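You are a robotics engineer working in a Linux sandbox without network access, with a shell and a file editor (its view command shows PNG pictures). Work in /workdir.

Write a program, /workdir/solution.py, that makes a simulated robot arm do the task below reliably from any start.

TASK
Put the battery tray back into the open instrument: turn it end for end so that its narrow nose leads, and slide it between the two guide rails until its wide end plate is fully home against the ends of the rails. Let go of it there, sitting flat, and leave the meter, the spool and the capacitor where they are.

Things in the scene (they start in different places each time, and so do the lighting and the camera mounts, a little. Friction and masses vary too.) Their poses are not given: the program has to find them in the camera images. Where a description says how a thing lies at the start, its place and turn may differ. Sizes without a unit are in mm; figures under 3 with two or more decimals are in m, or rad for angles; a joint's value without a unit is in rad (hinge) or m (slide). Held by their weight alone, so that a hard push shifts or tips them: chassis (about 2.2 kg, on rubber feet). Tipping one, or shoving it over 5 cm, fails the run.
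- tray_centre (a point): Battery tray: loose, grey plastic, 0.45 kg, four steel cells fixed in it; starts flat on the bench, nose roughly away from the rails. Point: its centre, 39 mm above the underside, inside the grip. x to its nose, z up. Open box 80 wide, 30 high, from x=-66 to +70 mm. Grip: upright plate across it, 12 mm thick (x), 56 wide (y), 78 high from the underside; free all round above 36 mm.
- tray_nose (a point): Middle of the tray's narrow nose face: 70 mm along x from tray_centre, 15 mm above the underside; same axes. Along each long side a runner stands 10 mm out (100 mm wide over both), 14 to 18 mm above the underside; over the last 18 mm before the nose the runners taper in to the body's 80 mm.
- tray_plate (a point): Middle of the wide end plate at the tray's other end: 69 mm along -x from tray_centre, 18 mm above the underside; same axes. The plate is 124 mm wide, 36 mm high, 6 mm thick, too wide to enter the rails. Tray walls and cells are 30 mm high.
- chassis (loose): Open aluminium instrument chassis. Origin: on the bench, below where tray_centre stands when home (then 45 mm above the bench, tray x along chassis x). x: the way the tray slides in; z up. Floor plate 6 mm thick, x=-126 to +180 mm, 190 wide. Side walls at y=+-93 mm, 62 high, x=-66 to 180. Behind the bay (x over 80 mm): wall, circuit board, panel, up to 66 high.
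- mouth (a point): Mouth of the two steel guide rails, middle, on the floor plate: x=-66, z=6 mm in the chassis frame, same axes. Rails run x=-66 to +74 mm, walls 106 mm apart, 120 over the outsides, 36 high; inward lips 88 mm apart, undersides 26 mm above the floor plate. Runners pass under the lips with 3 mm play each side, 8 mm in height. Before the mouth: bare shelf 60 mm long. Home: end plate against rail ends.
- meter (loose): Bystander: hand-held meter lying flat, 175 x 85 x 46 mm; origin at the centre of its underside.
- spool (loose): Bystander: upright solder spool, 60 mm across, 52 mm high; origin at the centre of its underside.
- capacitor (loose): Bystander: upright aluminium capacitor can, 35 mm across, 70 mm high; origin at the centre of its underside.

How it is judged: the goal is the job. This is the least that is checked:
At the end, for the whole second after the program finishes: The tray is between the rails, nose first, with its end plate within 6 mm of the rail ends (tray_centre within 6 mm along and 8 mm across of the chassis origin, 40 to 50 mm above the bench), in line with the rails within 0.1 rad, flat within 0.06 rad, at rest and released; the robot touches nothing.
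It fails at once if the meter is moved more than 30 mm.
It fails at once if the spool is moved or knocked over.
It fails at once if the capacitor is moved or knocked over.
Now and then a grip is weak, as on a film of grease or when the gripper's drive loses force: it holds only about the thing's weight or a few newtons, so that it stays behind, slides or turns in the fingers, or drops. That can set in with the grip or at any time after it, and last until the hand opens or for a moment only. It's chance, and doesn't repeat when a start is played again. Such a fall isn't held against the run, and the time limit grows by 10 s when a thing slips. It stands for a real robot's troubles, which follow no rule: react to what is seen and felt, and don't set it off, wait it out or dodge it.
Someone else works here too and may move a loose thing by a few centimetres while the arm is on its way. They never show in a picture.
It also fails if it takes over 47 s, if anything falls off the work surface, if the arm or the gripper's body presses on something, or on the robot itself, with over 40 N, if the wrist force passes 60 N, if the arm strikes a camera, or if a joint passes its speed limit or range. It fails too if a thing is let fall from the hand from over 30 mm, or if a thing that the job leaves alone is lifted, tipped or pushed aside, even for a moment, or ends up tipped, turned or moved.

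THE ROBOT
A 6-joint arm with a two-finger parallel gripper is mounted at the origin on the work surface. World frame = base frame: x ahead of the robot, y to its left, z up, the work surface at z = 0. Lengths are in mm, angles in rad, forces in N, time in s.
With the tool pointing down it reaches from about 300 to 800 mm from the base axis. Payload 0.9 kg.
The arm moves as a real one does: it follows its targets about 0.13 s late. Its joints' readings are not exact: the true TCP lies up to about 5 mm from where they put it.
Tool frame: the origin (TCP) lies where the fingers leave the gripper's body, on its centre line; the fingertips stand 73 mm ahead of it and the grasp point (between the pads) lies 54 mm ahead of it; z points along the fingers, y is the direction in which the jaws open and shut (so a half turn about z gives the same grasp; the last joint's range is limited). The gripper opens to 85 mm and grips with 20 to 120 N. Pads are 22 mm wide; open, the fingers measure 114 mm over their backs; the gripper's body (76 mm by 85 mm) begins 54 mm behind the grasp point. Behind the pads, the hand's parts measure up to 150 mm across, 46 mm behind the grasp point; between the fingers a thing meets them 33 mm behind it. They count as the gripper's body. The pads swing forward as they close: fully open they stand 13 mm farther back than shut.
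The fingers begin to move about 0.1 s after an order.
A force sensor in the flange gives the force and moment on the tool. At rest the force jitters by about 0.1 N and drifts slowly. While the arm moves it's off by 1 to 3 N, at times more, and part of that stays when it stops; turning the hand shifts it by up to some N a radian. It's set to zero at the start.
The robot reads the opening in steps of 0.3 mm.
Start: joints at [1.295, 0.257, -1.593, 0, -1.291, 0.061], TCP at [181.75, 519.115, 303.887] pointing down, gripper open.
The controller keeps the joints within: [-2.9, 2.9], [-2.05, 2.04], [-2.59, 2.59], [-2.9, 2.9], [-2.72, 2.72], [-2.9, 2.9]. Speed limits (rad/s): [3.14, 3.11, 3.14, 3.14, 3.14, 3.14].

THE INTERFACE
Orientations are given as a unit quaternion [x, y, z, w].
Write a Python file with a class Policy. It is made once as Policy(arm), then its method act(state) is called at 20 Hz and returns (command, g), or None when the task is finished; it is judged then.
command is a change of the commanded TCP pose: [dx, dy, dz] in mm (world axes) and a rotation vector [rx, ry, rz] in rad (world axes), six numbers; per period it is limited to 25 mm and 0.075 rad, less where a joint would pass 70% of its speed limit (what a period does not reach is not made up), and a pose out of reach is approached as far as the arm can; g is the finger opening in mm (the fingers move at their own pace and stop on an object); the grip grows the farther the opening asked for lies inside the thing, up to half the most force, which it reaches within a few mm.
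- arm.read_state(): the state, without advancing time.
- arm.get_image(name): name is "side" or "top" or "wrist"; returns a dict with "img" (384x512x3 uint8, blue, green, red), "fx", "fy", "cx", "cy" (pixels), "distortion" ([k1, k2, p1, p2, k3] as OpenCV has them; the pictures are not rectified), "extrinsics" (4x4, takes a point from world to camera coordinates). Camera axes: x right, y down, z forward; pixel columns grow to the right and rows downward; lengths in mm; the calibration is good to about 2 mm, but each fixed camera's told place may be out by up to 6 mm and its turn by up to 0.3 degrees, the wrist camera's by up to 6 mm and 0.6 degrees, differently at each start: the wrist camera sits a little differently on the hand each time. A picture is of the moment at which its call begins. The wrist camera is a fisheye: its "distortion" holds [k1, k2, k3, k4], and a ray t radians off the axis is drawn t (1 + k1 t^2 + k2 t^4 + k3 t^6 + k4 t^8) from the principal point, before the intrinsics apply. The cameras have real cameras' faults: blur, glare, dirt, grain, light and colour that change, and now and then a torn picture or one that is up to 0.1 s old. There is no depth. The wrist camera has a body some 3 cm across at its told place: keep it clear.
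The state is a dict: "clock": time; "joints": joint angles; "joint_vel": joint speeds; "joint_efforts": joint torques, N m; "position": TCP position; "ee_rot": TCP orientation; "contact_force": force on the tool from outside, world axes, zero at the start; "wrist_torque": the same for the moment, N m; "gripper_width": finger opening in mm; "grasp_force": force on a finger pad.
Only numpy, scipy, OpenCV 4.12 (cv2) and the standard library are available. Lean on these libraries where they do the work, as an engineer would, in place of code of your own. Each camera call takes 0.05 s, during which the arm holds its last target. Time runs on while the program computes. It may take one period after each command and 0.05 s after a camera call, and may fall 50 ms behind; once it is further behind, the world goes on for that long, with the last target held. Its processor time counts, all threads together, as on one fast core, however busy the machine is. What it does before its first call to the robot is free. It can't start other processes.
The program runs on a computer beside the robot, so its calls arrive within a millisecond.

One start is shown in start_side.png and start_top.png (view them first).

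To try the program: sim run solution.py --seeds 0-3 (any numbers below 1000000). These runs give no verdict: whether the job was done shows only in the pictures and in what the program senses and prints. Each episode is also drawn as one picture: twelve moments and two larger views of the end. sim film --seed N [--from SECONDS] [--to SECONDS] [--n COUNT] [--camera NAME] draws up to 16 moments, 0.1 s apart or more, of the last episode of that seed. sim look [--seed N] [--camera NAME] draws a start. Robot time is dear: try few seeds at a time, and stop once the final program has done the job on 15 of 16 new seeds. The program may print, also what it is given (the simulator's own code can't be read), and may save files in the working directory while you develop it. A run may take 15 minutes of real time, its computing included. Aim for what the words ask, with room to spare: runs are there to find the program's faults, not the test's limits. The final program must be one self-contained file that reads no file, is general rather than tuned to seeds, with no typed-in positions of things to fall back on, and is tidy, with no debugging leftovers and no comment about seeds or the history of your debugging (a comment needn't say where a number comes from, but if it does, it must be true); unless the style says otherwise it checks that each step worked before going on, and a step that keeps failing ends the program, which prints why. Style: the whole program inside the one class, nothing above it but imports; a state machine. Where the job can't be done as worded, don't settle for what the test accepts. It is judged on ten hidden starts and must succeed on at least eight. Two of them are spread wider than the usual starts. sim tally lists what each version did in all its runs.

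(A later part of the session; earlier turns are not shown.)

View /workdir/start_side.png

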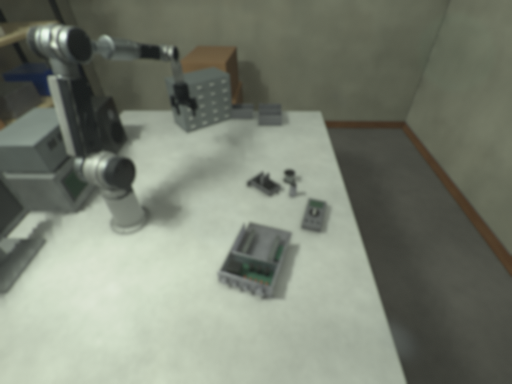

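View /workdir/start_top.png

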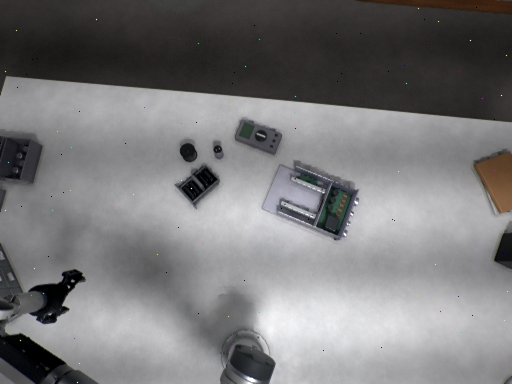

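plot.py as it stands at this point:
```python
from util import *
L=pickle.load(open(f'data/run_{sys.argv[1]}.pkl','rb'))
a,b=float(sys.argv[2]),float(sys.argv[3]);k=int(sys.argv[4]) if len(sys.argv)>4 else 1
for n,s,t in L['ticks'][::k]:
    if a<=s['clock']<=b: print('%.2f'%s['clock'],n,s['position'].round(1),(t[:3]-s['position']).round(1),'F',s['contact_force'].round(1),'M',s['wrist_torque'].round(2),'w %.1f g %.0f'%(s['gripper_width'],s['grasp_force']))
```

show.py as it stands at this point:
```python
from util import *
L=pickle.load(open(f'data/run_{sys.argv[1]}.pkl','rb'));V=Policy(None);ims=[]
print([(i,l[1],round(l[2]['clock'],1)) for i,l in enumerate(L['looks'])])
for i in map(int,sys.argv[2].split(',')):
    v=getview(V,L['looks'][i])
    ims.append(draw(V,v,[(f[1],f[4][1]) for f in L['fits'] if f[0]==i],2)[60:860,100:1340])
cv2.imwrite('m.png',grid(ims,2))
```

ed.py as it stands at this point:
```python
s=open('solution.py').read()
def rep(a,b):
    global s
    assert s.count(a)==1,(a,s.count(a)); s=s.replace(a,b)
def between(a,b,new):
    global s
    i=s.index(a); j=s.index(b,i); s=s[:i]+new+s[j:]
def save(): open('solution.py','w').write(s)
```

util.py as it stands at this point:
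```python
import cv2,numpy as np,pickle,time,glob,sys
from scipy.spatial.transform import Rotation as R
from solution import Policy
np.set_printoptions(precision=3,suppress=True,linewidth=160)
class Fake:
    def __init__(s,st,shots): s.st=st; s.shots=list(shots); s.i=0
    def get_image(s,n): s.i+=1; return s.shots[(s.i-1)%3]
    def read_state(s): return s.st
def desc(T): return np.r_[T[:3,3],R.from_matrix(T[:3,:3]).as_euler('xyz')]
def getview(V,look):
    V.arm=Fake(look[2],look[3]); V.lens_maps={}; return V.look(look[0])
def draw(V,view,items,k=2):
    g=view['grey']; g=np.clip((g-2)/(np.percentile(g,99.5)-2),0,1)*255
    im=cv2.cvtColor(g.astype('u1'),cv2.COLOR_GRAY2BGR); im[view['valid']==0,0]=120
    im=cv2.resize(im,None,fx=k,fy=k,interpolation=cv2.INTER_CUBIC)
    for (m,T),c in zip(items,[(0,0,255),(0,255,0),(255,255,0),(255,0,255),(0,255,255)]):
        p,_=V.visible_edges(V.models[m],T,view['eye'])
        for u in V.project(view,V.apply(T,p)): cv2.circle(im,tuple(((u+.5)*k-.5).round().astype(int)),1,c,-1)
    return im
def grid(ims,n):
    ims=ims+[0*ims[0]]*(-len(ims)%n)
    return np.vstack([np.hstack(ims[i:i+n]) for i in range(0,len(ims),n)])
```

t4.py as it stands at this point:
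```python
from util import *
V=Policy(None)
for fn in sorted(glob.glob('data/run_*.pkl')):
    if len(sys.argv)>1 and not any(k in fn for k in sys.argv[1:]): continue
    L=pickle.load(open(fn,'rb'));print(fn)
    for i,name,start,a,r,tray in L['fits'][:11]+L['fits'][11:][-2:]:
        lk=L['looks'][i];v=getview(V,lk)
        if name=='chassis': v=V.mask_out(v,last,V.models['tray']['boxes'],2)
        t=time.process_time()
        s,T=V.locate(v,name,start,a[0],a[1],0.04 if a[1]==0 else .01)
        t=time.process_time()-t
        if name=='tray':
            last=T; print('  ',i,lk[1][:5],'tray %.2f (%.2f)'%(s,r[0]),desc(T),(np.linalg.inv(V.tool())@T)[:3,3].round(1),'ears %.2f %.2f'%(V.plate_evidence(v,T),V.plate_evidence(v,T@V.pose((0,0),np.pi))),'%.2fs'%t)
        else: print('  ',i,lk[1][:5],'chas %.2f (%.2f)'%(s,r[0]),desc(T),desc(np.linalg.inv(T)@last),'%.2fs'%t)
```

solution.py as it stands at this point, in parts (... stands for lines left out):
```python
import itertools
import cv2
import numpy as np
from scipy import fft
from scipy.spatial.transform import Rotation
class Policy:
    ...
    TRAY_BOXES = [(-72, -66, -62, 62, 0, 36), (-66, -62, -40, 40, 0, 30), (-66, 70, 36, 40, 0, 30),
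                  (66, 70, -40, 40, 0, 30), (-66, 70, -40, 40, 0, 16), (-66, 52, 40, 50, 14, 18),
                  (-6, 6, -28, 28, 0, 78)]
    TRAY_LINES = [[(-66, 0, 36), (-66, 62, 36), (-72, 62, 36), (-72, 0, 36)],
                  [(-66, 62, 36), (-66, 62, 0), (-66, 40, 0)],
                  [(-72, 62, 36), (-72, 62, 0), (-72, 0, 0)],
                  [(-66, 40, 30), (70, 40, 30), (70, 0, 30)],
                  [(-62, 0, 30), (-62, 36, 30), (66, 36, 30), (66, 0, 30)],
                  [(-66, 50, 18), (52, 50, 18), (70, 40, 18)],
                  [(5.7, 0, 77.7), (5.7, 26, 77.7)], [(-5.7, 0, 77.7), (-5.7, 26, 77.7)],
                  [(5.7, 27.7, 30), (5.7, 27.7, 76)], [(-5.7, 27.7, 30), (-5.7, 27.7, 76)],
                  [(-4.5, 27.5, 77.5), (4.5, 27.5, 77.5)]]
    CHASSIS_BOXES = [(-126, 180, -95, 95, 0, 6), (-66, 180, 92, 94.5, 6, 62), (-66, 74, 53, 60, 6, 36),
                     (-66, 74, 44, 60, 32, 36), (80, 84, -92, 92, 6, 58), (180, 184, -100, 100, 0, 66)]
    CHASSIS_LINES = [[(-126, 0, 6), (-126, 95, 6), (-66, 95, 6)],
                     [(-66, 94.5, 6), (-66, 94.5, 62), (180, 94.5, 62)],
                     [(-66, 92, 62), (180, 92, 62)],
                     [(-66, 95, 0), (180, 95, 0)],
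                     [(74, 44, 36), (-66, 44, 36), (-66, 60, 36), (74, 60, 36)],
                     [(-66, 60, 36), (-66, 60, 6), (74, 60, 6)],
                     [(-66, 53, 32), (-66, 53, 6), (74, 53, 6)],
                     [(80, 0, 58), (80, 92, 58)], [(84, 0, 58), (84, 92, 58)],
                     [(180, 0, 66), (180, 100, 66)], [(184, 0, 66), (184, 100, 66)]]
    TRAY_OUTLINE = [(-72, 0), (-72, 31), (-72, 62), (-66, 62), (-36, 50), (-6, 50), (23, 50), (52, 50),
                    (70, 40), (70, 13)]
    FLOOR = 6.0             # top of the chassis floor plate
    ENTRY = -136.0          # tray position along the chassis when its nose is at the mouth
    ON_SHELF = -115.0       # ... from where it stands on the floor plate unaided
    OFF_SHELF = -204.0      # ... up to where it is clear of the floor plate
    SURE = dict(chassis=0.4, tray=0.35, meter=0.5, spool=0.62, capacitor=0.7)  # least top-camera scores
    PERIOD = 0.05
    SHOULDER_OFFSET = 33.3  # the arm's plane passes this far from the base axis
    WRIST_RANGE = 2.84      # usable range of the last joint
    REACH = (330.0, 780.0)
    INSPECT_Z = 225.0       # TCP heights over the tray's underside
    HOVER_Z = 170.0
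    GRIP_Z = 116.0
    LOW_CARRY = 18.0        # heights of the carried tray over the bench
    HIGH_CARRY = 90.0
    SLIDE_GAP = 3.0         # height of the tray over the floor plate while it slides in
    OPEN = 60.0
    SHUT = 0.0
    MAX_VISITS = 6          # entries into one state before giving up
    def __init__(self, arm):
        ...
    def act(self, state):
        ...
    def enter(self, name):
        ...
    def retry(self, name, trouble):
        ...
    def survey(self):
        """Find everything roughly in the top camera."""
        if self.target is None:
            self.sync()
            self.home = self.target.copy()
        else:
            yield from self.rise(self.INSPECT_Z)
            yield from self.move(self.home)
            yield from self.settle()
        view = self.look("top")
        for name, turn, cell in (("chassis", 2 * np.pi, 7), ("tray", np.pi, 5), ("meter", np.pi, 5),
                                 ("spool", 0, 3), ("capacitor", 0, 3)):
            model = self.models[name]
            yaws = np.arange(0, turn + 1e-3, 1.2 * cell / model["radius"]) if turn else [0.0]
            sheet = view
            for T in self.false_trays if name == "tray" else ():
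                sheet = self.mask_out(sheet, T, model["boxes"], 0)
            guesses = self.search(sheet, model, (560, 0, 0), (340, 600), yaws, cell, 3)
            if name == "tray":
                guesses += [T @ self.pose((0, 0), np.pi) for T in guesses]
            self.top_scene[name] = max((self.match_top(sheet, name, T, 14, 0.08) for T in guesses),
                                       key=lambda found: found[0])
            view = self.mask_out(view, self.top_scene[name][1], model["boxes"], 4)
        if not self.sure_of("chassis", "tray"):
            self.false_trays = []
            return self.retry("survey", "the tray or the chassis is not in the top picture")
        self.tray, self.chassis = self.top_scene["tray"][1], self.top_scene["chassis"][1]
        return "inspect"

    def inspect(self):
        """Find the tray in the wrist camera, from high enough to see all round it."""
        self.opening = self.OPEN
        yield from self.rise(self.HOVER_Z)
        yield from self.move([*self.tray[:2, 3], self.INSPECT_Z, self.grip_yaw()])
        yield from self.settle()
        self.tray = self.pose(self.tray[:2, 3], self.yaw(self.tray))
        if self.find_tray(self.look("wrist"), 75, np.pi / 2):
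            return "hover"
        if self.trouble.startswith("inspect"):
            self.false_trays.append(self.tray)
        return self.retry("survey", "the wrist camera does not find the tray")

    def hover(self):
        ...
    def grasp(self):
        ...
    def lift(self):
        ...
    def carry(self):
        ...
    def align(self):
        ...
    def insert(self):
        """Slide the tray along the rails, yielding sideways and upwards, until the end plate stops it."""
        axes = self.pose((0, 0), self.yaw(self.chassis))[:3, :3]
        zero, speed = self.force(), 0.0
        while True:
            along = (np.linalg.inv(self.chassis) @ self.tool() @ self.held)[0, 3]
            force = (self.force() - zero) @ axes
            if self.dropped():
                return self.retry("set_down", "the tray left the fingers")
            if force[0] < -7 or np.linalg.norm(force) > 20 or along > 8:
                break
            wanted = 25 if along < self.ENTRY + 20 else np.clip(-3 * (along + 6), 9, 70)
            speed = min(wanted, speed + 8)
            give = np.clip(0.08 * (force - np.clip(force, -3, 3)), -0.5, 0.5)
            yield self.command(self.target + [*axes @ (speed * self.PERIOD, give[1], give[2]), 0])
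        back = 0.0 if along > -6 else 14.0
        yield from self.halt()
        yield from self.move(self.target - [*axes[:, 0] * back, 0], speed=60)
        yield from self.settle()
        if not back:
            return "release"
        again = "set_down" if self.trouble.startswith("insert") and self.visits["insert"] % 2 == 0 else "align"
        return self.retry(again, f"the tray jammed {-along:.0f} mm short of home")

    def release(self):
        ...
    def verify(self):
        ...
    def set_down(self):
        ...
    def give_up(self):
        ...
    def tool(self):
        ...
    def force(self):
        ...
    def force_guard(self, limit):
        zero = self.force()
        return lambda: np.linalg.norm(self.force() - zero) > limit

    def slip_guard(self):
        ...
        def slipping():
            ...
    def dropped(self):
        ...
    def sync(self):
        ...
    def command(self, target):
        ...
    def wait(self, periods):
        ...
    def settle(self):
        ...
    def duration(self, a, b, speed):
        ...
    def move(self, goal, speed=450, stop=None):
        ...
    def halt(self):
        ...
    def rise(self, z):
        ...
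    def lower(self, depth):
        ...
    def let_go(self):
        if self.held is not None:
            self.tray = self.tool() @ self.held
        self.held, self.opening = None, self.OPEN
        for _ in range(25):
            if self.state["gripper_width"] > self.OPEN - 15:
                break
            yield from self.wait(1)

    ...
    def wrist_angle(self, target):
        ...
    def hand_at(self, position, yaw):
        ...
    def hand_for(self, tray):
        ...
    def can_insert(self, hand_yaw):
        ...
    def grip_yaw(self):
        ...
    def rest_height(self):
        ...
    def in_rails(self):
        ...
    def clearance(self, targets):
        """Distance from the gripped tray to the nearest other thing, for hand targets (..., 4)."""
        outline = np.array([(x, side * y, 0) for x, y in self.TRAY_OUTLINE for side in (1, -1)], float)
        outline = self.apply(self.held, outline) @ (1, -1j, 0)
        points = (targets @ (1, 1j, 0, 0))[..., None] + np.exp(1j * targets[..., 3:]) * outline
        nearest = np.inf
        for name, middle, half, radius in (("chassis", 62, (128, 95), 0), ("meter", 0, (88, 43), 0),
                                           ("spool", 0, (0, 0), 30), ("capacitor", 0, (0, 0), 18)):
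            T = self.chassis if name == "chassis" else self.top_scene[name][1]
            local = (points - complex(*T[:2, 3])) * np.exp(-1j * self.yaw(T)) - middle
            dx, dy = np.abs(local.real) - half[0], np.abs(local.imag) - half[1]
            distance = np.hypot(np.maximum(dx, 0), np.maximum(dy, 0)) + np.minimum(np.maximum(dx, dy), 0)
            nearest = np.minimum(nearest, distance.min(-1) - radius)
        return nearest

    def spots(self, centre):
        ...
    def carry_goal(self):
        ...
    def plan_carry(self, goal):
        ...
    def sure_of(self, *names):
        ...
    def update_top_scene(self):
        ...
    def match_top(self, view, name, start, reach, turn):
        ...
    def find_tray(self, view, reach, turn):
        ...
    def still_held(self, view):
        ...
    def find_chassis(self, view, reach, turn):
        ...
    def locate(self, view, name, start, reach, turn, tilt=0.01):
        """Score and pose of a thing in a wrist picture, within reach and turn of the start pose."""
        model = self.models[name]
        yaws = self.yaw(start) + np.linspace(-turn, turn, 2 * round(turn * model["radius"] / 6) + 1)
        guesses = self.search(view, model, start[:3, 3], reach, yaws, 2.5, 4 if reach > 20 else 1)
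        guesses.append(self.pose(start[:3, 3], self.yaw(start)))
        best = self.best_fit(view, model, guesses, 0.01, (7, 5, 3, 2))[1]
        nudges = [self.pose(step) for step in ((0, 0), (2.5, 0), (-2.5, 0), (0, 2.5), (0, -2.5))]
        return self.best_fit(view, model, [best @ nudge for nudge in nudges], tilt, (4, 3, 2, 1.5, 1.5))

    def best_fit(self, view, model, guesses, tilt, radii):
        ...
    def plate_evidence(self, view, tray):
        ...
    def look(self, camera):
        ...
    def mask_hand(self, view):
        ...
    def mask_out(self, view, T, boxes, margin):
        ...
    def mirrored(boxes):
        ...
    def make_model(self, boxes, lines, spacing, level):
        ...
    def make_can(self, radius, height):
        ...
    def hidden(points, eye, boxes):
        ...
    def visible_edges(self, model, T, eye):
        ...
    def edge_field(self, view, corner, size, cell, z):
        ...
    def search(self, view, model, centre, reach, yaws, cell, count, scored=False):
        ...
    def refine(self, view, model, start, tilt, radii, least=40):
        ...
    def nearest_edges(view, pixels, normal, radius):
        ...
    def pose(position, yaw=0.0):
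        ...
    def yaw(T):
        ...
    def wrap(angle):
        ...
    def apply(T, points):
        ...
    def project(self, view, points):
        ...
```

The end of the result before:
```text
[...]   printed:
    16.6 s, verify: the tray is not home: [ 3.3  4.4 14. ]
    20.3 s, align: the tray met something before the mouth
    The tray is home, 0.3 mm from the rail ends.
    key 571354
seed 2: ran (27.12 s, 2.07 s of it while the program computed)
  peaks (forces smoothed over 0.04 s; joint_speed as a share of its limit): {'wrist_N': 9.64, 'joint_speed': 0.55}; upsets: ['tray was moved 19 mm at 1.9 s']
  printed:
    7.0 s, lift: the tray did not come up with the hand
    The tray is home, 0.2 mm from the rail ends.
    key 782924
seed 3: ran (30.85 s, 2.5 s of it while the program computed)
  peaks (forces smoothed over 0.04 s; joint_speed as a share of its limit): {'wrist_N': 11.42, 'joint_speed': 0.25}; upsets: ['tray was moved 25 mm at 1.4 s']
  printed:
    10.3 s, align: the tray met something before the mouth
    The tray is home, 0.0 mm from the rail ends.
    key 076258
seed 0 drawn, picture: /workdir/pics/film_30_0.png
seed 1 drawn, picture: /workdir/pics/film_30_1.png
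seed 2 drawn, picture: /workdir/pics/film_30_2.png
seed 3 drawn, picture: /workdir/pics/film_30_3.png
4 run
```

```bash
cd /workdir; cut -c1-200 data/run_571354.txt | sed -n '/-> insert/,$p'; python3 plot.py 571354 10.8 15.8 3;  python3 plot.py 571354 18.6 22 2; python3 show.py 571354 8,9,12,13
```

View /workdir/m.png

```text
10.42 -> insert
14.87 -> release
15.57 -> verify
16.62   fit tray 0.60 [637.6, -190.8, 13.2, -0.018, -0.016, -1.296] rel tool [4.2, -2.4, 192.0] 0.10s
16.62   fit chassis 0.70 [632.5, -188.8, -0.8, -0.003, 0.002, -1.297] rel tool [3.3, 4.4, 14.0, -0.014, -0.018, 0.001] 0.10s
16.62   fit chassis 0.70 [632.5, -188.8, -0.8, -0.003, 0.002, -1.297] rel tool [3.3, 4.4, 14.0, -0.014, -0.018, 0.001] 0.13s
16.62 -> hover
17.57   fit tray 0.59 [637.3, -190.5, 13.0, -0.032, 0.011, -1.301] rel tool [-0.5, -0.4, 163.8] 0.08s
17.57   fit tray 0.60 [638.5, -189.2, 16.2, 0.005, -0.009, 1.842] rel tool [1.0, -1.4, 160.6] 0.10s
17.57 -> grasp
18.88   fit tray 0.53 [634.2, -191.5, 9.8, -0.005, -0.006, -1.298] rel tool [-5.3, -0.5, 112.9] 0.07s
19.63   fit tray 0.54 [638.3, -189.5, 10.4, -0.003, 0.009, -1.299] rel tool [-1.2, -1.4, 112.4] 0.08s
19.63 -> align
19.78   fit tray 0.54 [637.9, -189.6, 10.6, -0.013, 0.01, -1.299] rel tool [-1.5, -1.4, 112.2] 0.07s
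19.78   fit tray 0.54 [637.1, -192.0, 4.0, -0.013, -0.004, -1.296] rel tool [-3.0, 0.7, 118.8] 0.07s
19.78   fit tray 0.53 [627.9, -186.6, -9.3, -0.009, 0.008, -1.299] rel tool [-10.4, -7.0, 132.1] 0.07s
19.78   fit chassis 0.61 [632.6, -188.8, -0.8, -0.003, 0.002, -1.297] rel tool [2.2, 4.9, 11.4, -0.01, 0.008, -0.002] 0.23s
19.78   fit chassis 0.61 [632.6, -188.8, -0.8, -0.003, 0.002, -1.297] rel tool [2.2, 4.9, 11.4, -0.01, 0.008, -0.002] 0.15s
20.30 -> set_down
21.05 -> inspect
22.55   fit tray 0.72 [632.1, -187.8, 5.1, -0.001, 0.004, -1.298] rel tool [-5.0, -3.1, 220.6] 0.23s
22.55   fit tray 0.63 [633.3, -189.8, 6.5, -0.01, -0.016, 1.84] rel tool [-4.4, -0.8, 219.2] 0.09s
22.55 -> hover
23.57   fit tray 0.71 [632.0, -187.9, 5.3, -0.007, 0.007, -1.298] rel tool [-0.7, 0.1, 172.1] 0.14s
23.57   fit tray 0.61 [631.8, -186.0, 6.0, 0.004, -0.013, 1.842] rel tool [-0.4, -1.8, 171.3] 0.10s
23.57 -> grasp
24.91   fit tray 0.60 [632.2, -188.2, 5.5, -0.005, 0.011, -1.298] rel tool [-0.6, 0.3, 117.2] 0.09s
25.66   fit tray 0.59 [631.5, -183.9, 5.6, -0.005, 0.008, -1.298] rel tool [-0.5, -4.2, 117.2] 0.08s
25.66 -> align
25.81   fit tray 0.59 [631.4, -183.9, 5.7, -0.007, 0.011, -1.298] rel tool [-0.6, -4.2, 117.1] 0.08s
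25.81   fit tray 0.55 [631.5, -184.4, 4.2, -0.0, 0.001, -1.296] rel tool [-0.6, -3.7, 118.6] 0.06s
25.81   fit tray 0.48 [625.4, -179.6, -14.2, -0.017, -0.007, -1.295] rel tool [-5.3, -9.9, 136.9] 0.06s
25.81   fit chassis 0.62 [632.5, -188.7, -0.9, -0.005, 0.003, -1.297] rel tool [-5.0, 0.3, 6.5, -0.002, 0.009, -0.0] 0.16s
25.81   fit chassis 0.63 [632.5, -188.7, -0.9, -0.005, 0.003, -1.297] rel tool [-5.0, 0.3, 6.5, -0.002, 0.008, -0.0] 0.11s
26.34 -> insert
27.54 -> release
28.44 -> verify
29.54   fit tray 0.71 [632.3, -189.1, 5.0, -0.002, 0.005, -1.299] rel tool [-0.7, -4.6, 200.3] 0.11s
29.54   fit chassis 0.73 [632.5, -188.7, -0.7, -0.004, 0.002, -1.297] rel tool [0.3, -0.3, 5.7, 0.002, 0.003, -0.002] 0.16s
29.54   fit chassis 0.73 [632.5, -188.7, -0.7, -0.004, 0.002, -1.297] rel tool [0.3, -0.3, 5.7, 0.002, 0.003, -0.002] 0.20s
29.54 -> done
10.87 insert [598.1 -60.1 127.5] [ 0.1 -4.4 -2.5] F [-3.8  0.9 -1.8] M [0.06 0.04 0.01] w 13.1 g 1
11.02 insert [599.1 -63.7 128. ] [ 0.1 -4.3 -2.3] F [-3.7  2.4  2.2] M [0.44 0.12 0.01] w 13.1 g 1
11.17 insert [599.6 -67.3 127.2] [ 0.5 -4.4 -0.8] F [-3.2  0.9  1.1] M [0.2  0.03 0.  ] w 13.1 g 1
11.32 insert [600.2 -71.  127.2] [ 1.  -4.3 -0.2] F [-3.4  1.8  0. ] M [0.2  0.05 0.  ] w 13.1 g 1
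11.47 insert [601.  -74.6 127.3] [ 1.2 -4.3 -0.1] F [-2.9  0.7 -1. ] M [0.17 0.05 0.  ] w 13.1 g 0
11.62 insert [602.  -78.2 127.5] [ 1.2 -4.3 -0.2] F [-4.4  0.9 -1.3] M [0.16 0.08 0.01] w 13.1 g 0
11.77 insert [603.1 -81.8 127.7] [ 1.1 -4.3 -0.3] F [-3.5  1.2 -1.2] M [0.17 0.08 0.01] w 13.1 g 0
11.92 insert [604.2 -85.5 127.9] [ 1.7 -6.6 -0.3] F [-3.7  1.2 -0.9] M [0.18 0.08 0.  ] w 13.1 g 0
12.07 insert [605.8 -91.  128.1] [  2.7 -10.3  -0.4] F [-3.4  0.9 -0.9] M [0.19 0.07 0.  ] w 13.1 g 0
12.22 insert [608.3 -99.9 128.3] [  3.  -11.5  -0.4] F [-3.2  1.6 -0.1] M [0.18 0.07 0.01] w 13.1 g 0
12.37 insert [ 611.1 -110.1  128.3] [  3.1 -11.4  -0.3] F [-4.1  0.6 -1.3] M [0.16 0.08 0.  ] w 13.1 g 0
12.52 insert [ 613.9 -120.3  128.5] [  3.1 -11.3   0. ] F [-4.4  1.4  1.1] M [0.16 0.05 0.01] w 13.1 g 0
12.67 insert [ 616.7 -130.4  129. ] [  3.1 -11.4   0. ] F [-3.5  1.2  0.6] M [0.17 0.05 0.01] w 13.1 g 0
12.82 insert [ 619.6 -140.4  129.5] [  3.  -11.4  -0.1] F [-3.   1.1 -0.8] M [0.16 0.06 0.  ] w 13.1 g 0
12.97 insert [ 622.4 -150.5  129.9] [  3.  -11.4  -0.2] F [-3.5  1.3 -0.2] M [ 0.17  0.06 -0.  ] w 13.1 g 0
13.12 insert [ 625.2 -160.6  130.1] [  3.1 -11.4  -0.2] F [-3.8  1.7 -0.6] M [ 0.17  0.07 -0.  ] w 13.1 g 0
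13.27 insert [ 628.1 -170.7  130.4] [  2.7 -10.4  -0.1] F [-2.6  2.  -0.7] M [0.17 0.06 0.01] w 13.1 g 0
13.42 insert [ 630.6 -179.9  130.7] [ 1.6 -6.1 -0.2] F [-3.8  0.5 -0.9] M [ 0.16  0.04 -0.  ] w 13.1 g 0
13.57 insert [ 632.  -185.3  130.9] [ 0.7 -2.5 -0.1] F [-3.4  0.6 -0.6] M [0.14 0.06 0.  ] w 13.1 g 0
13.72 insert [ 632.6 -187.4  131.3] [ 0.4 -1.7 -0.4] F [-4.1  1.  -1.4] M [0.16 0.08 0.01] w 13.1 g 0
13.87 insert [ 633.1 -188.6  131.6] [ 0.3 -1.8 -0.6] F [-3.3  1.6 -1.6] M [0.17 0.09 0.01] w 13.1 g 0
14.02 insert [ 633.5 -190.   131.6] [ 0.3 -1.7 -0.6] F [-3.5  1.1 -1.5] M [0.17 0.07 0.01] w 13.1 g 0
14.17 insert [ 633.8 -191.4  131.6] [ 0.3 -1.7 -0.3] F [-3.3  1.2 -0.3] M [0.16 0.06 0.01] w 13.1 g 0
14.32 insert [ 634.2 -192.7  131.8] [ 0.3 -1.6 -0.3] F [-4.1  1.2 -1. ] M [0.17 0.07 0.01] w 13.1 g 0
14.47 insert [ 634.4 -193.8  131.9] [ 0.4 -1.8 -0.4] F [-4.1  5.5 -1.1] M [ 0.92  0.05 -0.03] w 13.1 g 2
14.62 insert [ 634.5 -193.9  131.9] [-0.  0.  0.] F [-5.3  8.   0.1] M [ 1.4   0.3  -0.06] w 13.1 g 4
14.77 insert [ 634.6 -193.9  131.9] [-0.  0.  0.] F [-4.9  7.6  0.1] M [ 1.3   0.26 -0.05] w 13.1 g 4
14.92 release [ 634.6 -193.9  131.9] [-0.   0.  -1.1] F [-5.1  7.7 -0. ] M [ 1.3   0.27 -0.05] w 13.1 g 4
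15.07 release [ 634.6 -193.9  131.9] [-0.   0.  -2.7] F [-5.1  7.6  0.1] M [ 1.29  0.27 -0.04] w 13.1 g 4
15.22 release [ 634.6 -193.9  131.8] [-0.  0.  0.] F [-6.   8.6  6.2] M [ 1.48  0.46 -0.04] w 13.1 g 4
15.37 release [ 634.5 -194.1  131.8] [0.  0.2 0.1] F [-3.   0.2  0.5] M [ 0.02 -0.02  0.  ] w 19.0 g 0
15.52 release [ 634.5 -194.1  131.7] [0.  0.2 0.1] F [-3.4  0.1 -0.2] M [-0.    0.03 -0.  ] w 41.3 g 0
15.67 verify [ 634.8 -194.2  131.7] [-0.2  0.3  3.9] F [-3.8 -0.2 -0.4] M [ 0.    0.02 -0.  ] w 60.0 g 0
18.63 grasp [ 639.3 -190.5  122.7] [ 0.  -0.2 -0.7] F [-3.1 -0.1  0.1] M [ 0.    0.02 -0.01] w 60.0 g 0
18.73 grasp [ 639.4 -190.5  122.7] [-0.1 -0.1 -0.7] F [-3.  -0.7  0.1] M [ 0.    0.02 -0.01] w 60.0 g 0
18.98 grasp [ 639.4 -190.5  122.7] [-0.2 -0.1 -0.7] F [-3.1 -0.5  0. ] M [ 0.    0.01 -0.01] w 60.0 g 0
19.08 grasp [ 639.4 -190.5  122.7] [-0.1 -0.1 -0.7] F [-3.1 -0.5  0.1] M [ 0.    0.02 -0.01] w 46.9 g 0
19.18 grasp [ 639.4 -190.5  122.7] [-0.1 -0.2 -0.7] F [-3.3 -0.7  0.1] M [-0.    0.01 -0.01] w 31.8 g 0
19.28 grasp [ 639.4 -190.5  122.7] [-0.1 -0.1 -0.7] F [-3.2 -0.5  0. ] M [ 0.01  0.02 -0.01] w 16.7 g 0
19.38 grasp [ 639.7 -190.5  122.8] [-0.4 -0.2 -0.8] F [-2.5 -1.   8.5] M [0.17 0.01 0.02] w 11.2 g 61
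19.48 align [ 639.7 -190.5  122.8] [-0.4 -0.2 -0.8] F [-2.3 -1.4  8.2] M [0.16 0.01 0.02] w 11.2 g 61
20.10 align [ 639.7 -190.5  122.8] [-1.8 -0.6 -1.5] F [-2.4 -1.1  8.1] M [0.16 0.01 0.02] w 11.2 g 61
20.20 align [ 639.7 -190.5  122.8] [-4.6 -1.4 -2.9] F [-3.4 -0.3 14.7] M [0.28 0.18 0.02] w 11.2 g 62
20.30 set_down [ 639.5 -190.4  122.7] [ 0.1 -0.  -0. ] F [-1.9 -0.8 20.3] M [ 0.34  0.08 -0.04] w 11.2 g 63
20.40 set_down [ 639.5 -190.4  122.8] [ 0.1 -0.  -0.1] F [-2.4 -1.2 11.9] M [ 0.25  0.2  -0.05] w 11.2 g 62
20.50 set_down [ 639.5 -190.4  122.8] [ 0.1 -0.  -0.7] F [-0.9 -1.5  5.1] M [ 0.12 -0.05 -0.03] w 11.2 g 61
20.60 set_down [ 639.4 -190.4  122.8] [ 0.2 -0.1 -1.8] F [-1.5 -0.9  7.2] M [ 0.21 -0.   -0.03] w 11.2 g 61
20.70 set_down [ 639.4 -190.4  122.8] [-0.  0.  0.] F [-3.3 -0.3 12.2] M [ 0.35  0.33 -0.04] w 11.2 g 62
20.80 set_down [ 639.4 -190.4  122.8] [-0.  0. -0.] F [-2.2 -0.9 10.6] M [ 0.29  0.11 -0.05] w 11.2 g 62
20.90 set_down [ 639.1 -190.3  122.5] [ 0.3 -0.1  0.3] F [-3.  -1.5  0.1] M [ 0.    0.01 -0.03] w 24.6 g 0
21.00 set_down [ 638.7 -190.2  122.3] [ 0.7 -0.2  0.5] F [-3.  -0.4  0.3] M [ 0.    0.02 -0.01] w 39.3 g 0
21.10 inspect [ 638.5 -190.   122.2] [ 0.9 -0.4  1.6] F [-3.  -0.9  0.1] M [-0.    0.01 -0.02] w 54.1 g 0
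21.20 inspect [ 638.6 -190.   122.6] [ 0.8 -0.4  8.3] F [-2.6 -0.5 -0.4] M [ 0.    0.01 -0.02] w 60.0 g 0
21.30 inspect [ 638.3 -189.9  123.8] [ 1.1 -0.5 22.6] F [-2.8 -0.1 -0.8] M [0.   0.01 0.  ] w 60.0 g 0
21.40 inspect [ 637.8 -189.8  132.1] [ 1.6 -0.6 29.8] F [-4.1 -1.3 -1. ] M [ 0.    0.02 -0.01] w 60.0 g 0
21.50 inspect [ 639.  -190.1  149.9] [ 0.4 -0.3 19.1] F [-3.9 -0.3 -0.9] M [0.   0.01 0.  ] w 60.0 g 0
21.60 inspect [ 640.1 -190.3  164.8] [-0.7 -0.1  5.2] F [-4.5 -1.2  0.6] M [ 0.    0.01 -0.01] w 60.0 g 0
21.70 inspect [ 640.  -190.3  170.3] [-0.7 -0.1  1.2] F [-3.7 -0.5  0.6] M [-0.    0.02 -0.  ] w 60.0 g 0
21.80 inspect [ 639.3 -190.2  170.6] [-0.3 -0.1 10.9] F [-2.9  0.1 -0.2] M [ 0.01  0.02 -0.  ] w 60.0 g 0
21.90 inspect [ 638.6 -190.   174.2] [-0.2  0.1 29.5] F [-4.6 -1.1 -0.9] M [-0.    0.02 -0.01] w 60.0 g 0
22.00 inspect [ 638.1 -189.8  188.4] [-0.1  0.2 31.5] F [-3.6 -0.3 -1.6] M [-0.    0.02 -0.01] w 60.0 g 0
[(0, 'survey', 0.1), (1, 'inspect', 2.2), (2, 'hover', 3.3), (3, 'grasp', 4.6), (4, 'grasp', 5.4), (5, 'lift', 6.4), (6, 'carry', 6.7), (7, 'align', 8.4), (8, 'align', 9.9), (9, 'verify', 16.6), (10, 'hover', 17.6), (11, 'grasp', 18.9), (12, 'grasp', 19.6), (13, 'align', 19.8), (14, 'inspect', 22.6), (15, 'hover', 23.6), (16, 'grasp', 24.9), (17, 'grasp', 25.7), (18, 'align', 25.8), (19, 'verify', 29.5)]
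```

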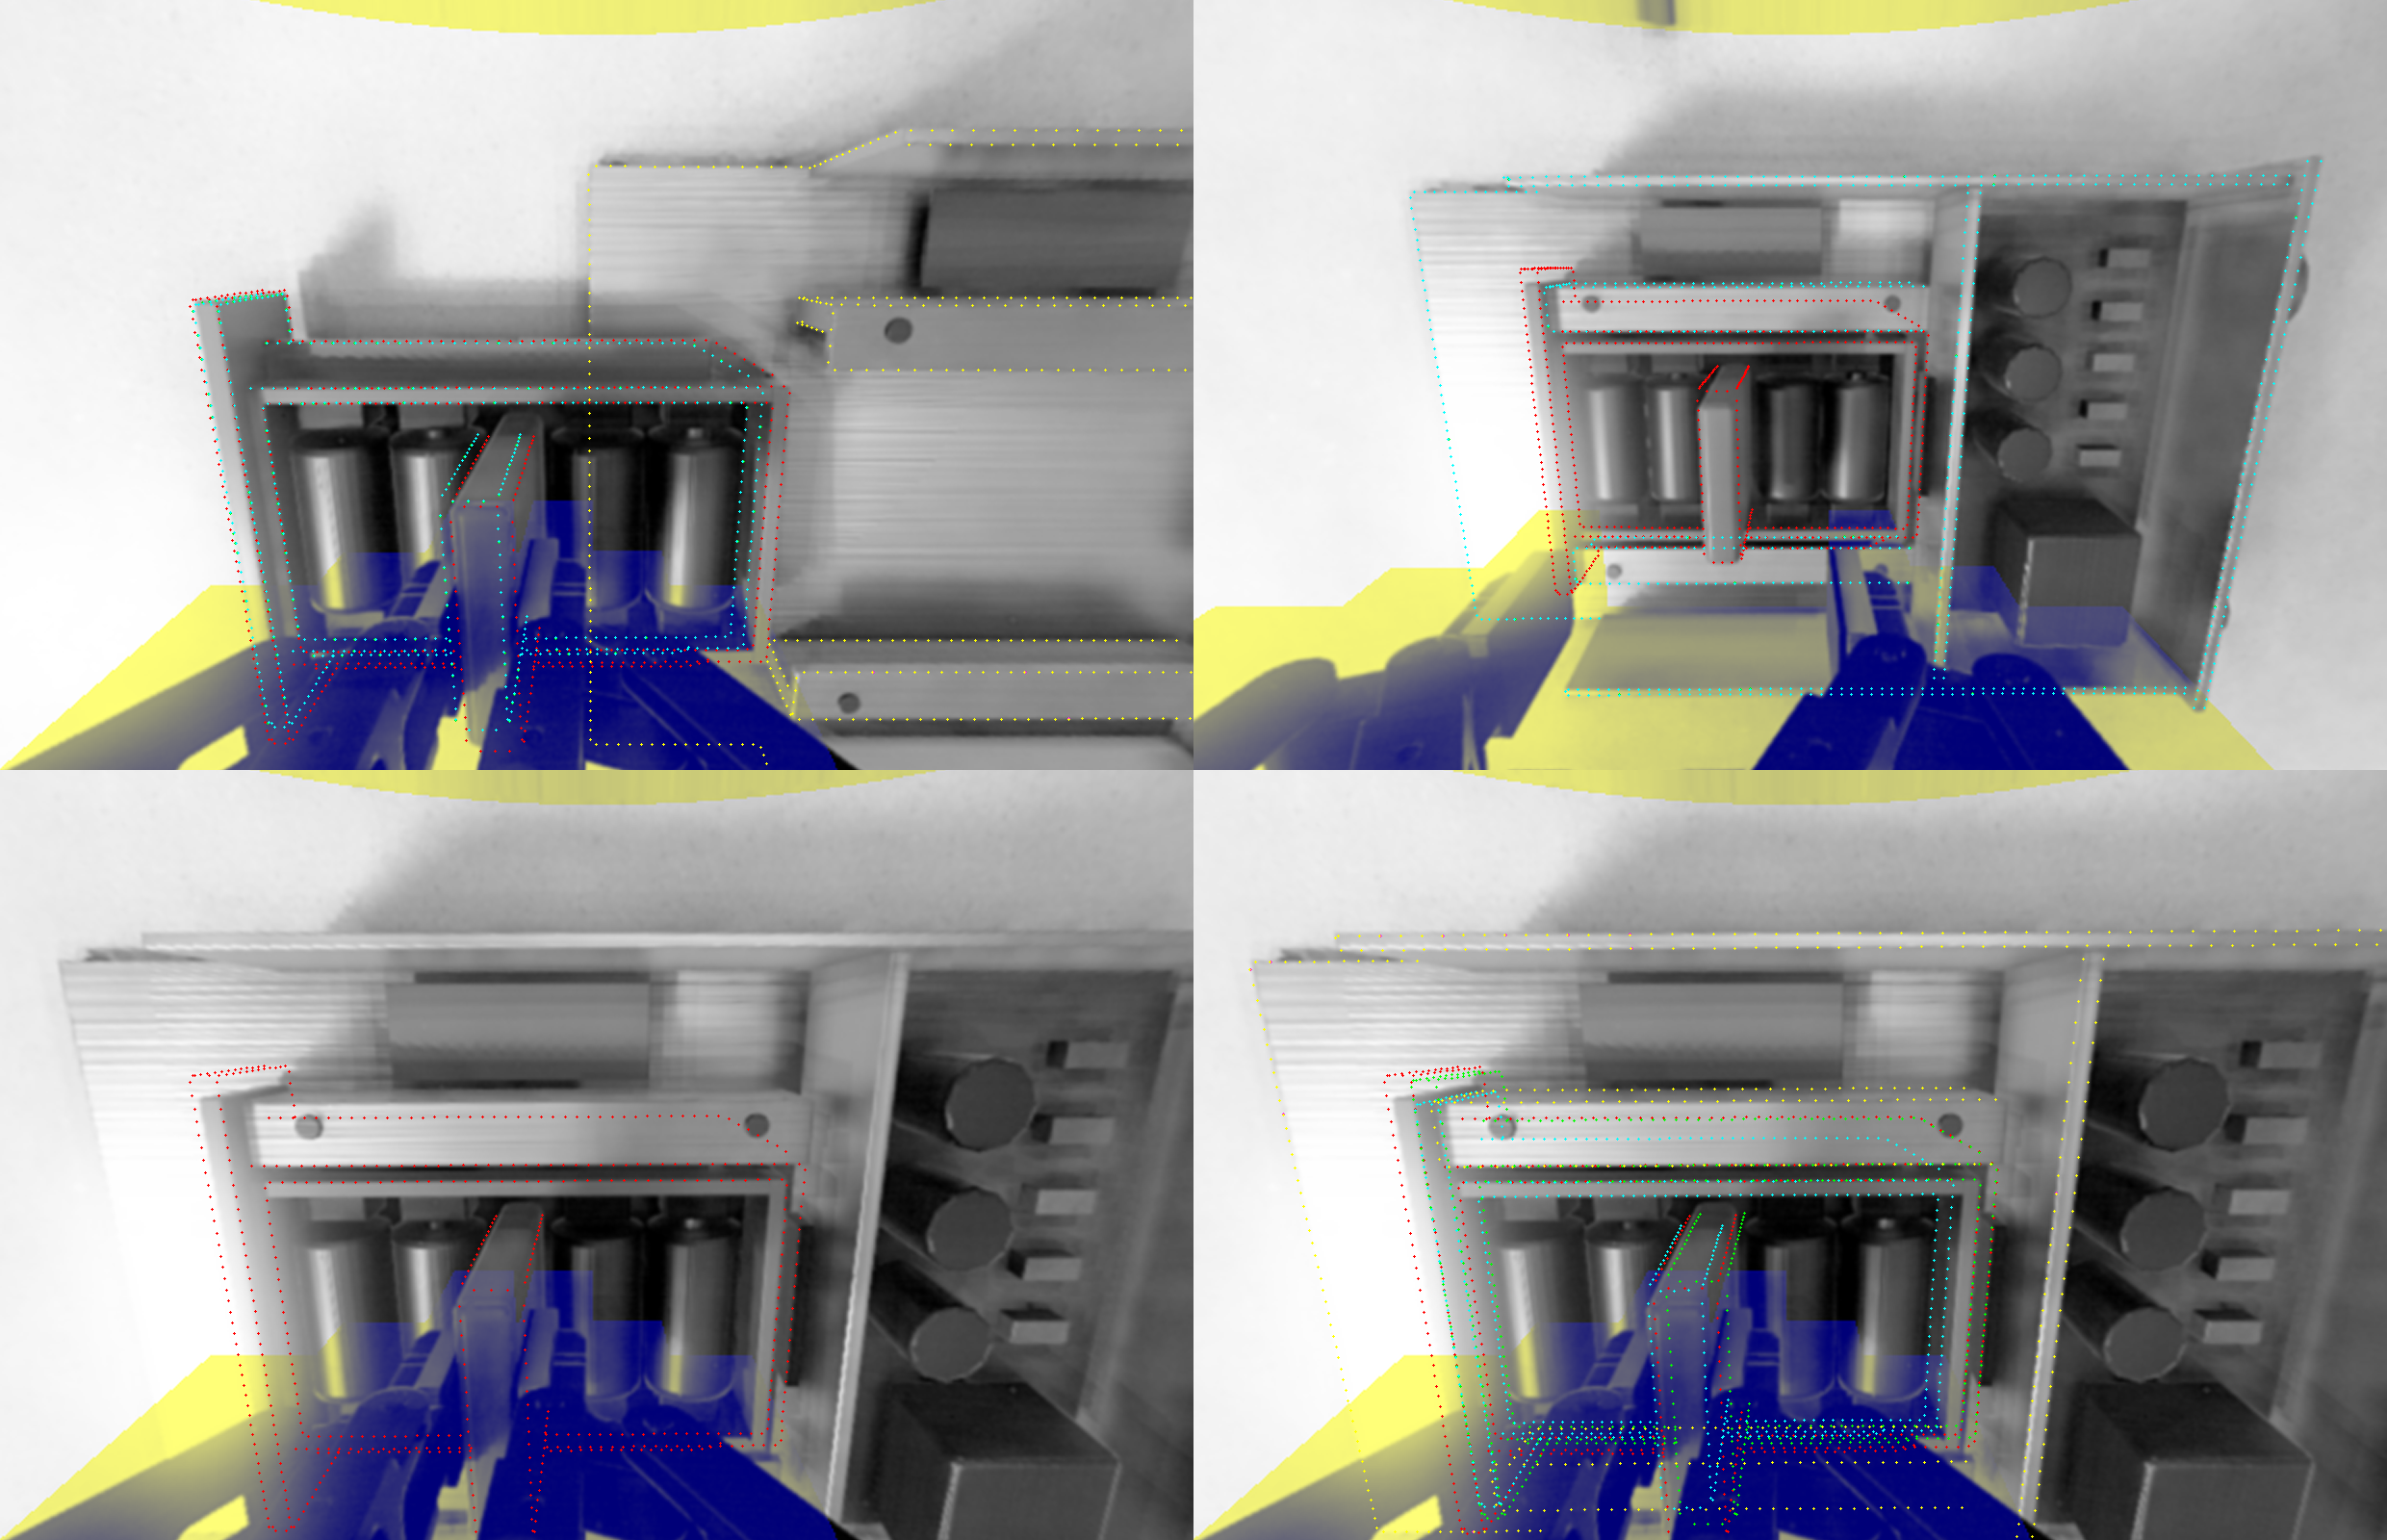

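```bash
cd /workdir; python3 - <<'E'
from ed import *
rep('''force - np.clip(force, -3, 3)), -0.5, 0.5)''','''force - np.clip(force, -3, (3, 3, 8))), -0.5, 0.5)''')
rep('''        zero = self.force()
        return lambda: np.linalg.norm(self.force() - zero) > limit
''','''        """A test that turns true when something pushes the hand sideways or upwards."""
        zero = self.force()
        return lambda: max(np.linalg.norm((self.force() - zero)[:2]), (self.force() - zero)[2]) > limit
''')
rep('''    TRAY_OUTLINE''','''    LIPS = [(-66, 74, 44, 60, 32, 36)]
    TRAY_OUTLINE''')
rep('''        model = self.models[name]
        yaws = self.yaw(start) + np.linspace(-turn, turn, 2 * round(turn * model''','''        model = self.models[name]
        if name == "tray" and self.in_rails():
            view = self.mask_out(view, self.chassis, self.mirrored(self.LIPS), 1)
        yaws = self.yaw(start) + np.linspace(-turn, turn, 2 * round(turn * model''')
rep('''        nudges = [self.pose(step) for step in ((0, 0), (2.5, 0), (-2.5, 0), (0, 2.5), (0, -2.5))]
''','''        sight = self.apply(np.linalg.inv(best), view["eye"]) - (0, 0, model["level"])
        steps = np.array([(2.5, 0, 0), (0, 2.5, 0), 6 * sight / np.linalg.norm(sight)])
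        nudges = [self.pose(step) for step in ((0, 0), *steps, *-steps)]
''')
rep('''        self.tray = self.pose(self.tray[:2, 3], self.yaw(self.tray))
        if self.find_tray''','''        if self.find_tray''')
rep('''            self.tray = self.tool() @ self.held
        self.held, self.opening''','''            self.tray = self.tool() @ self.held
            self.tray = self.pose([*self.tray[:2, 3], self.chassis[2, 3] + self.rest_height()], self.yaw(self.tray))
        self.held, self.opening''')
save()
E
cat > t7.py <<'E'
from util import *
V=Policy(None)
for fn in sorted(glob.glob('data/run_*.pkl')):
    L=pickle.load(open(fn,'rb'))
    for f in L['fits']:
        if f[1]=='tray' and L['looks'][f[0]][1]=='verify':
            v=getview(V,L['looks'][f[0]]); V.chassis=[g for g in L['fits'] if g[1]=='chassis' and g[0]<f[0]][-1][4][1]; out=[]
            for dz in (0,-5,5):
                V.tray=V.pose([*f[2][:2,3],V.chassis[2,3]+6+dz],V.yaw(f[2])); s,V.tray=V.locate(v,'tray',V.tray,20,.1); c=V.chassis; V.find_chassis(v,10,.03)
                out.append((round(s,2),(np.linalg.inv(V.chassis)@V.tray)[:3,3].round(1).tolist())); V.chassis=c
            print(fn[9:15],*[f'{s} {o}' for s,o in out])
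E
OMP_NUM_THREADS=1 python3 t7.py; awk 'length>112' solution.py; sed -n 48,290p solution.py
```

```text
023713 0.78 [0.3, 0.8, 5.3] 0.78 [0.3, 0.8, 5.3] 0.77 [0.6, 1.3, 5.8]
026138 0.82 [0.2, 0.8, 6.0] 0.82 [0.2, 0.8, 6.0] 0.8 [0.4, 1.2, 6.3]
076258 0.71 [-0.0, -4.0, 6.5] 0.71 [0.1, 0.0, 6.2] 0.7 [0.3, 0.3, 6.7]
297619 0.82 [0.0, -0.3, 6.1] 0.82 [0.0, -0.3, 6.1] 0.81 [0.1, -0.1, 6.3]
332263 0.78 [0.3, 0.7, 6.1] 0.78 [0.4, 0.6, 6.0] 0.78 [0.4, 0.9, 6.1]
332958 0.84 [0.1, -0.8, 5.9] 0.84 [0.1, -0.8, 5.9] 0.84 [0.1, -0.8, 5.9]
409843 0.84 [-0.1, 0.9, 6.4] 0.84 [-0.1, 0.9, 6.4] 0.82 [0.0, 1.1, 6.4]
533081 0.78 [0.5, 0.2, 6.1] 0.77 [0.7, 0.1, 6.2] 0.78 [0.5, 0.2, 6.1]
571354 0.81 [0.3, -0.4, 5.8] 0.81 [0.3, -0.4, 5.8] 0.8 [0.3, -0.4, 5.8]
571354 0.79 [0.4, -0.7, 5.4] 0.79 [0.4, -0.7, 5.4] 0.79 [0.4, -0.7, 5.4]
782924 0.85 [0.2, -1.4, 5.9] 0.85 [0.2, -1.4, 5.9] 0.85 [0.2, -1.4, 5.9]
        turn = np.maximum(np.abs(b[..., 3] - a[..., 3]), 0.75 * np.abs(self.wrist_angle(b) - self.wrist_angle(a)))
            self.tray = self.pose([*self.tray[:2, 3], self.chassis[2, 3] + self.rest_height()], self.yaw(self.tray))
        goals = np.array([self.hand_for(self.chassis @ self.pose((self.ENTRY - gap, 0))) for gap in (45, 30, 20)])
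                    (70, 40), (70, 13)]
    FLOOR = 6.0             # top of the chassis floor plate
    ENTRY = -136.0          # tray position along the chassis when its nose is at the mouth
    ON_SHELF = -115.0       # ... from where it stands on the floor plate unaided
    OFF_SHELF = -204.0      # ... up to where it is clear of the floor plate
    SURE = dict(chassis=0.4, tray=0.35, meter=0.5, spool=0.62, capacitor=0.7)  # least top-camera scores

    PERIOD = 0.05
    SHOULDER_OFFSET = 33.3  # the arm's plane passes this far from the base axis
    WRIST_RANGE = 2.84      # usable range of the last joint
    REACH = (330.0, 780.0)
    INSPECT_Z = 225.0       # TCP heights over the tray's underside
    HOVER_Z = 170.0
    GRIP_Z = 116.0
    LOW_CARRY = 18.0        # heights of the carried tray over the bench
    HIGH_CARRY = 90.0
    SLIDE_GAP = 3.0         # height of the tray over the floor plate while it slides in
    OPEN = 60.0
    SHUT = 0.0
    MAX_VISITS = 6          # entries into one state before giving up

    def __init__(self, arm):
        cv2.setNumThreads(1)
        self.arm = arm
        meter = [[(-87, 0, 42), (-87, 42, 42), (87, 42, 42), (87, 0, 42)]]
        self.models = dict(
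            tray=self.make_model(self.TRAY_BOXES, self.TRAY_LINES, 3, 30),
            chassis=self.make_model(self.CHASSIS_BOXES, self.CHASSIS_LINES, 4, 30),
            meter=self.make_model([(-87, 87, -42, 42, 0, 42)], meter, 4, 42),
            spool=self.make_can(30, 52), capacitor=self.make_can(17.5, 70))
        self.lens_maps = {}
        self.state = None       # latest robot state
        self.target = None      # commanded (x, y, z, yaw)
        self.opening = self.OPEN
        self.tray = None        # world poses
        self.chassis = None
        self.tray_score = None  # how well the tray last matched from above
        self.held = None        # tray pose in the tool frame while it is gripped
        self.top_scene = {}     # name: (score, pose) as the top camera sees it
        self.false_trays = []
        self.carry_z = None     # TCP height at which the gripped tray would stand on the bench
        self.visits = {}
        self.trouble = ""
        self.name = "survey"
        self.running = self.survey()

    def act(self, state):
        self.state = state
        while self.name != "done":
            try:
                return next(self.running), self.opening
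            except StopIteration as finished:
                self.enter(finished.value)
        return None

    def enter(self, name):
        self.visits[name] = self.visits.get(name, 0) + 1
        if self.visits[name] > self.MAX_VISITS and self.name != "give_up":
            name = "give_up"
        self.name = name
        if name != "done":
            self.running = getattr(self, name)()

    def retry(self, name, trouble):
        self.trouble = f"{self.name}: {trouble}"
        print(f"{self.state['clock']:.1f} s, {self.trouble}")
        return name

    # ------------------------------------------------------------------ states

    def survey(self):
        """Find everything roughly in the top camera."""
        if self.target is None:
            self.sync()
            self.home = self.target.copy()
        else:
            yield from self.rise(self.INSPECT_Z)
            yield from self.move(self.home)
            yield from self.settle()
        view = self.look("top")
        for name, turn, cell in (("chassis", 2 * np.pi, 7), ("tray", np.pi, 5), ("meter", np.pi, 5),
                                 ("spool", 0, 3), ("capacitor", 0, 3)):
            model = self.models[name]
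            yaws = np.arange(0, turn + 1e-3, 1.2 * cell / model["radius"]) if turn else [0.0]
            sheet = view
            for T in self.false_trays if name == "tray" else ():
                sheet = self.mask_out(sheet, T, model["boxes"], 0)
            guesses = self.search(sheet, model, (560, 0, 0), (340, 600), yaws, cell, 3)
            if name == "tray":
                guesses += [T @ self.pose((0, 0), np.pi) for T in guesses]
            self.top_scene[name] = max((self.match_top(sheet, name, T, 14, 0.08) for T in guesses),
                                       key=lambda found: found[0])
            view = self.mask_out(view, self.top_scene[name][1], model["boxes"], 4)
        if not self.sure_of("chassis", "tray"):
            self.false_trays = []
            return self.retry("survey", "the tray or the chassis is not in the top picture")
        self.tray, self.chassis = self.top_scene["tray"][1], self.top_scene["chassis"][1]
        return "inspect"

    def inspect(self):
        """Find the tray in the wrist camera, from high enough to see all round it."""
        self.opening = self.OPEN
        yield from self.rise(self.HOVER_Z)
        yield from self.move([*self.tray[:2, 3], self.INSPECT_Z, self.grip_yaw()])
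        yield from self.settle()
        if self.find_tray(self.look("wrist"), 75, np.pi / 2):
            return "hover"
        if self.trouble.startswith("inspect"):
            self.false_trays.append(self.tray)
        return self.retry("survey", "the wrist camera does not find the tray")

    def hover(self):
        """Stop just over the grip plate and see that the tray is still there."""
        yield from self.move([*self.tray[:2, 3], self.rest_height() + self.HOVER_Z, self.grip_yaw()])
        yield from self.settle()
        expected = self.tray
        if not self.find_tray(self.look("wrist"), 40, 0.25):
            return self.retry("inspect", "the tray is no longer where it was")
        shift = np.linalg.inv(expected) @ self.tray
        if np.linalg.norm(shift[:2, 3]) > 8 or abs(self.yaw(shift)) > 0.08:
            return self.retry("hover", "the tray has moved")
        return "grasp"

    def grasp(self):
        """Come down astride the grip plate, look once more, and close."""
        across = self.wrap(2 * (self.yaw(self.tray) + np.pi / 2 - self.target[3])) / 2
        grip = self.apply(self.tray, np.array([0, 0, 60.0]))
        goal = [*grip[:2], self.rest_height() + self.GRIP_Z, self.target[3] + across]
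        if (yield from self.move(goal, speed=110, stop=self.force_guard(10))):
            return self.retry("inspect", "the hand met something on its way down")
        yield from self.settle()
        expected = self.tray
        score, self.tray = self.locate(self.look("wrist"), "tray", expected, 15, 0.05)
        if score < 0.7 * self.tray_score or np.linalg.norm((self.tray - expected)[:2, 3]) > 6:
            return self.retry("inspect", "the tray is not between the fingers")
        self.opening = self.SHUT
        widths = []
        while len(widths) < 40 and (len(widths) < 8 or widths[-4] - widths[-1] > 0.4):
            yield from self.wait(1)
            widths.append(self.state["gripper_width"])
        self.carry_z = self.target[2] - self.rest_height()
        score, self.tray = self.locate(self.look("wrist"), "tray", self.tray, 12, 0.05)
        self.held = np.linalg.inv(self.tool()) @ self.tray
        if not 8 < widths[-1] < 16 or score < 0.65 * self.tray_score or abs(self.held[0, 3]) > 15:
            yield from self.let_go()
            return self.retry("inspect", f"the fingers, {widths[-1]:.1f} mm apart, do not hold the plate well")
        return "align" if self.in_rails() else "lift"

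    def lift(self):
        """Raise the tray a little and see that it came along."""
        yield from self.move([*self.target[:2], self.carry_z + self.LOW_CARRY, self.target[3]], speed=80)
        yield from self.settle()
        if not self.still_held(self.look("wrist")):
            return self.retry("set_down", "the tray did not come up with the hand")
        return "carry"

    def carry(self):
        """Turn the tray and bring it in front of the rails, or half way if the wrist cannot turn so far."""
        self.update_top_scene()
        goal, arrives = self.carry_goal()
        slipping = self.slip_guard()
        for waypoint in self.plan_carry(goal):
            pushed = self.force_guard(14)
            if (yield from self.move(waypoint, speed=260, stop=lambda: slipping() or pushed())):
                bumped = pushed()
                yield from self.settle()
                if self.still_held(self.look("wrist")) and not bumped:
                    return self.retry("carry", "the grip wavered, but the tray has not shifted")
                return self.retry("set_down", "the tray slipped or met something")
        yield from self.settle()
        return "align" if arrives else "set_down"

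    def align(self):
        """Measure tray and rails in one picture and line the nose up just before the mouth."""
        reach, turn = 45, 0.2
        for _ in range(5):
            view = self.look("wrist")
            if not self.still_held(view):
                return self.retry("set_down", "the tray has slipped in the fingers")
            if not self.find_chassis(view, reach, turn):
                return self.retry("set_down", "the wrist camera does not find the rails")
            reach, turn = 8, 0.03
            offset = np.linalg.inv(self.chassis) @ self.tray
            along = offset[0, 3] if self.in_rails() else self.ENTRY - 10
            goal = self.hand_for(self.chassis @ self.pose((along, 0, self.FLOOR + self.SLIDE_GAP)))
            error = np.abs(goal - self.target)
            if abs(self.wrist_angle(goal)) > self.WRIST_RANGE + 0.03:
                return self.retry("set_down", "the wrist cannot turn far enough")
            if (yield from self.move(goal, speed=90, stop=self.force_guard(10))):
                return self.retry("set_down", "the tray met something before the mouth")
            yield from self.settle()
            if error[:3].max() < 2.5 and error[3] < 0.015:
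                return "insert"
        return self.retry("set_down", "the tray does not come into line")

    def insert(self):
        """Slide the tray along the rails, yielding sideways and upwards, until the end plate stops it."""
        axes = self.pose((0, 0), self.yaw(self.chassis))[:3, :3]
        zero, speed = self.force(), 0.0
        while True:
            along = (np.linalg.inv(self.chassis) @ self.tool() @ self.held)[0, 3]
            force = (self.force() - zero) @ axes
            if self.dropped():
                return self.retry("set_down", "the tray left the fingers")
            if force[0] < -7 or np.linalg.norm(force) > 20 or along > 8:
                break
            wanted = 25 if along < self.ENTRY + 20 else np.clip(-3 * (along + 6), 9, 70)
            speed = min(wanted, speed + 8)
            give = np.clip(0.08 * (force - np.clip(force, -3, (3, 3, 8))), -0.5, 0.5)
            yield self.command(self.target + [*axes @ (speed * self.PERIOD, give[1], give[2]), 0])
        back = 0.0 if along > -6 else 14.0
        yield from self.halt()
        yield from self.move(self.target - [*axes[:, 0] * back, 0], speed=60)
        yield from self.settle()
        if not back:
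            return "release"
        again = "set_down" if self.trouble.startswith("insert") and self.visits["insert"] % 2 == 0 else "align"
        return self.retry(again, f"the tray jammed {-along:.0f} mm short of home")

    def release(self):
        """Stand the tray on the floor plate and let go."""
        yield from self.lower(self.SLIDE_GAP + 2)
        yield from self.let_go()
        return "verify"

    def verify(self):
        """Look from above whether the tray is home; if not, grip it again."""
        yield from self.rise(self.INSPECT_Z - 20)
        yield from self.settle()
        view = self.look("wrist")
        score, self.tray = self.locate(view, "tray", self.tray, 20, 0.1)
        if score < 0.6 * self.tray_score or not self.find_chassis(view, 10, 0.03):
            return self.retry("inspect", "the tray is not to be seen between the rails")
        offset = np.linalg.inv(self.chassis) @ self.tray
        if abs(offset[0, 3]) > 3 or abs(offset[1, 3]) > 5 or abs(offset[2, 3] - self.FLOOR) > 5:
            return self.retry("hover", f"the tray is not home: {offset[:3, 3].round(1)}")
        print(f"The tray is home, {abs(offset[0, 3]):.1f} mm from the rail ends.")
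        return "done"

    def set_down(self):
        """Stand the tray on the bench or on the floor plate, not astride the edge, and start again."""
        yield from self.settle()
        if not self.dropped():
```

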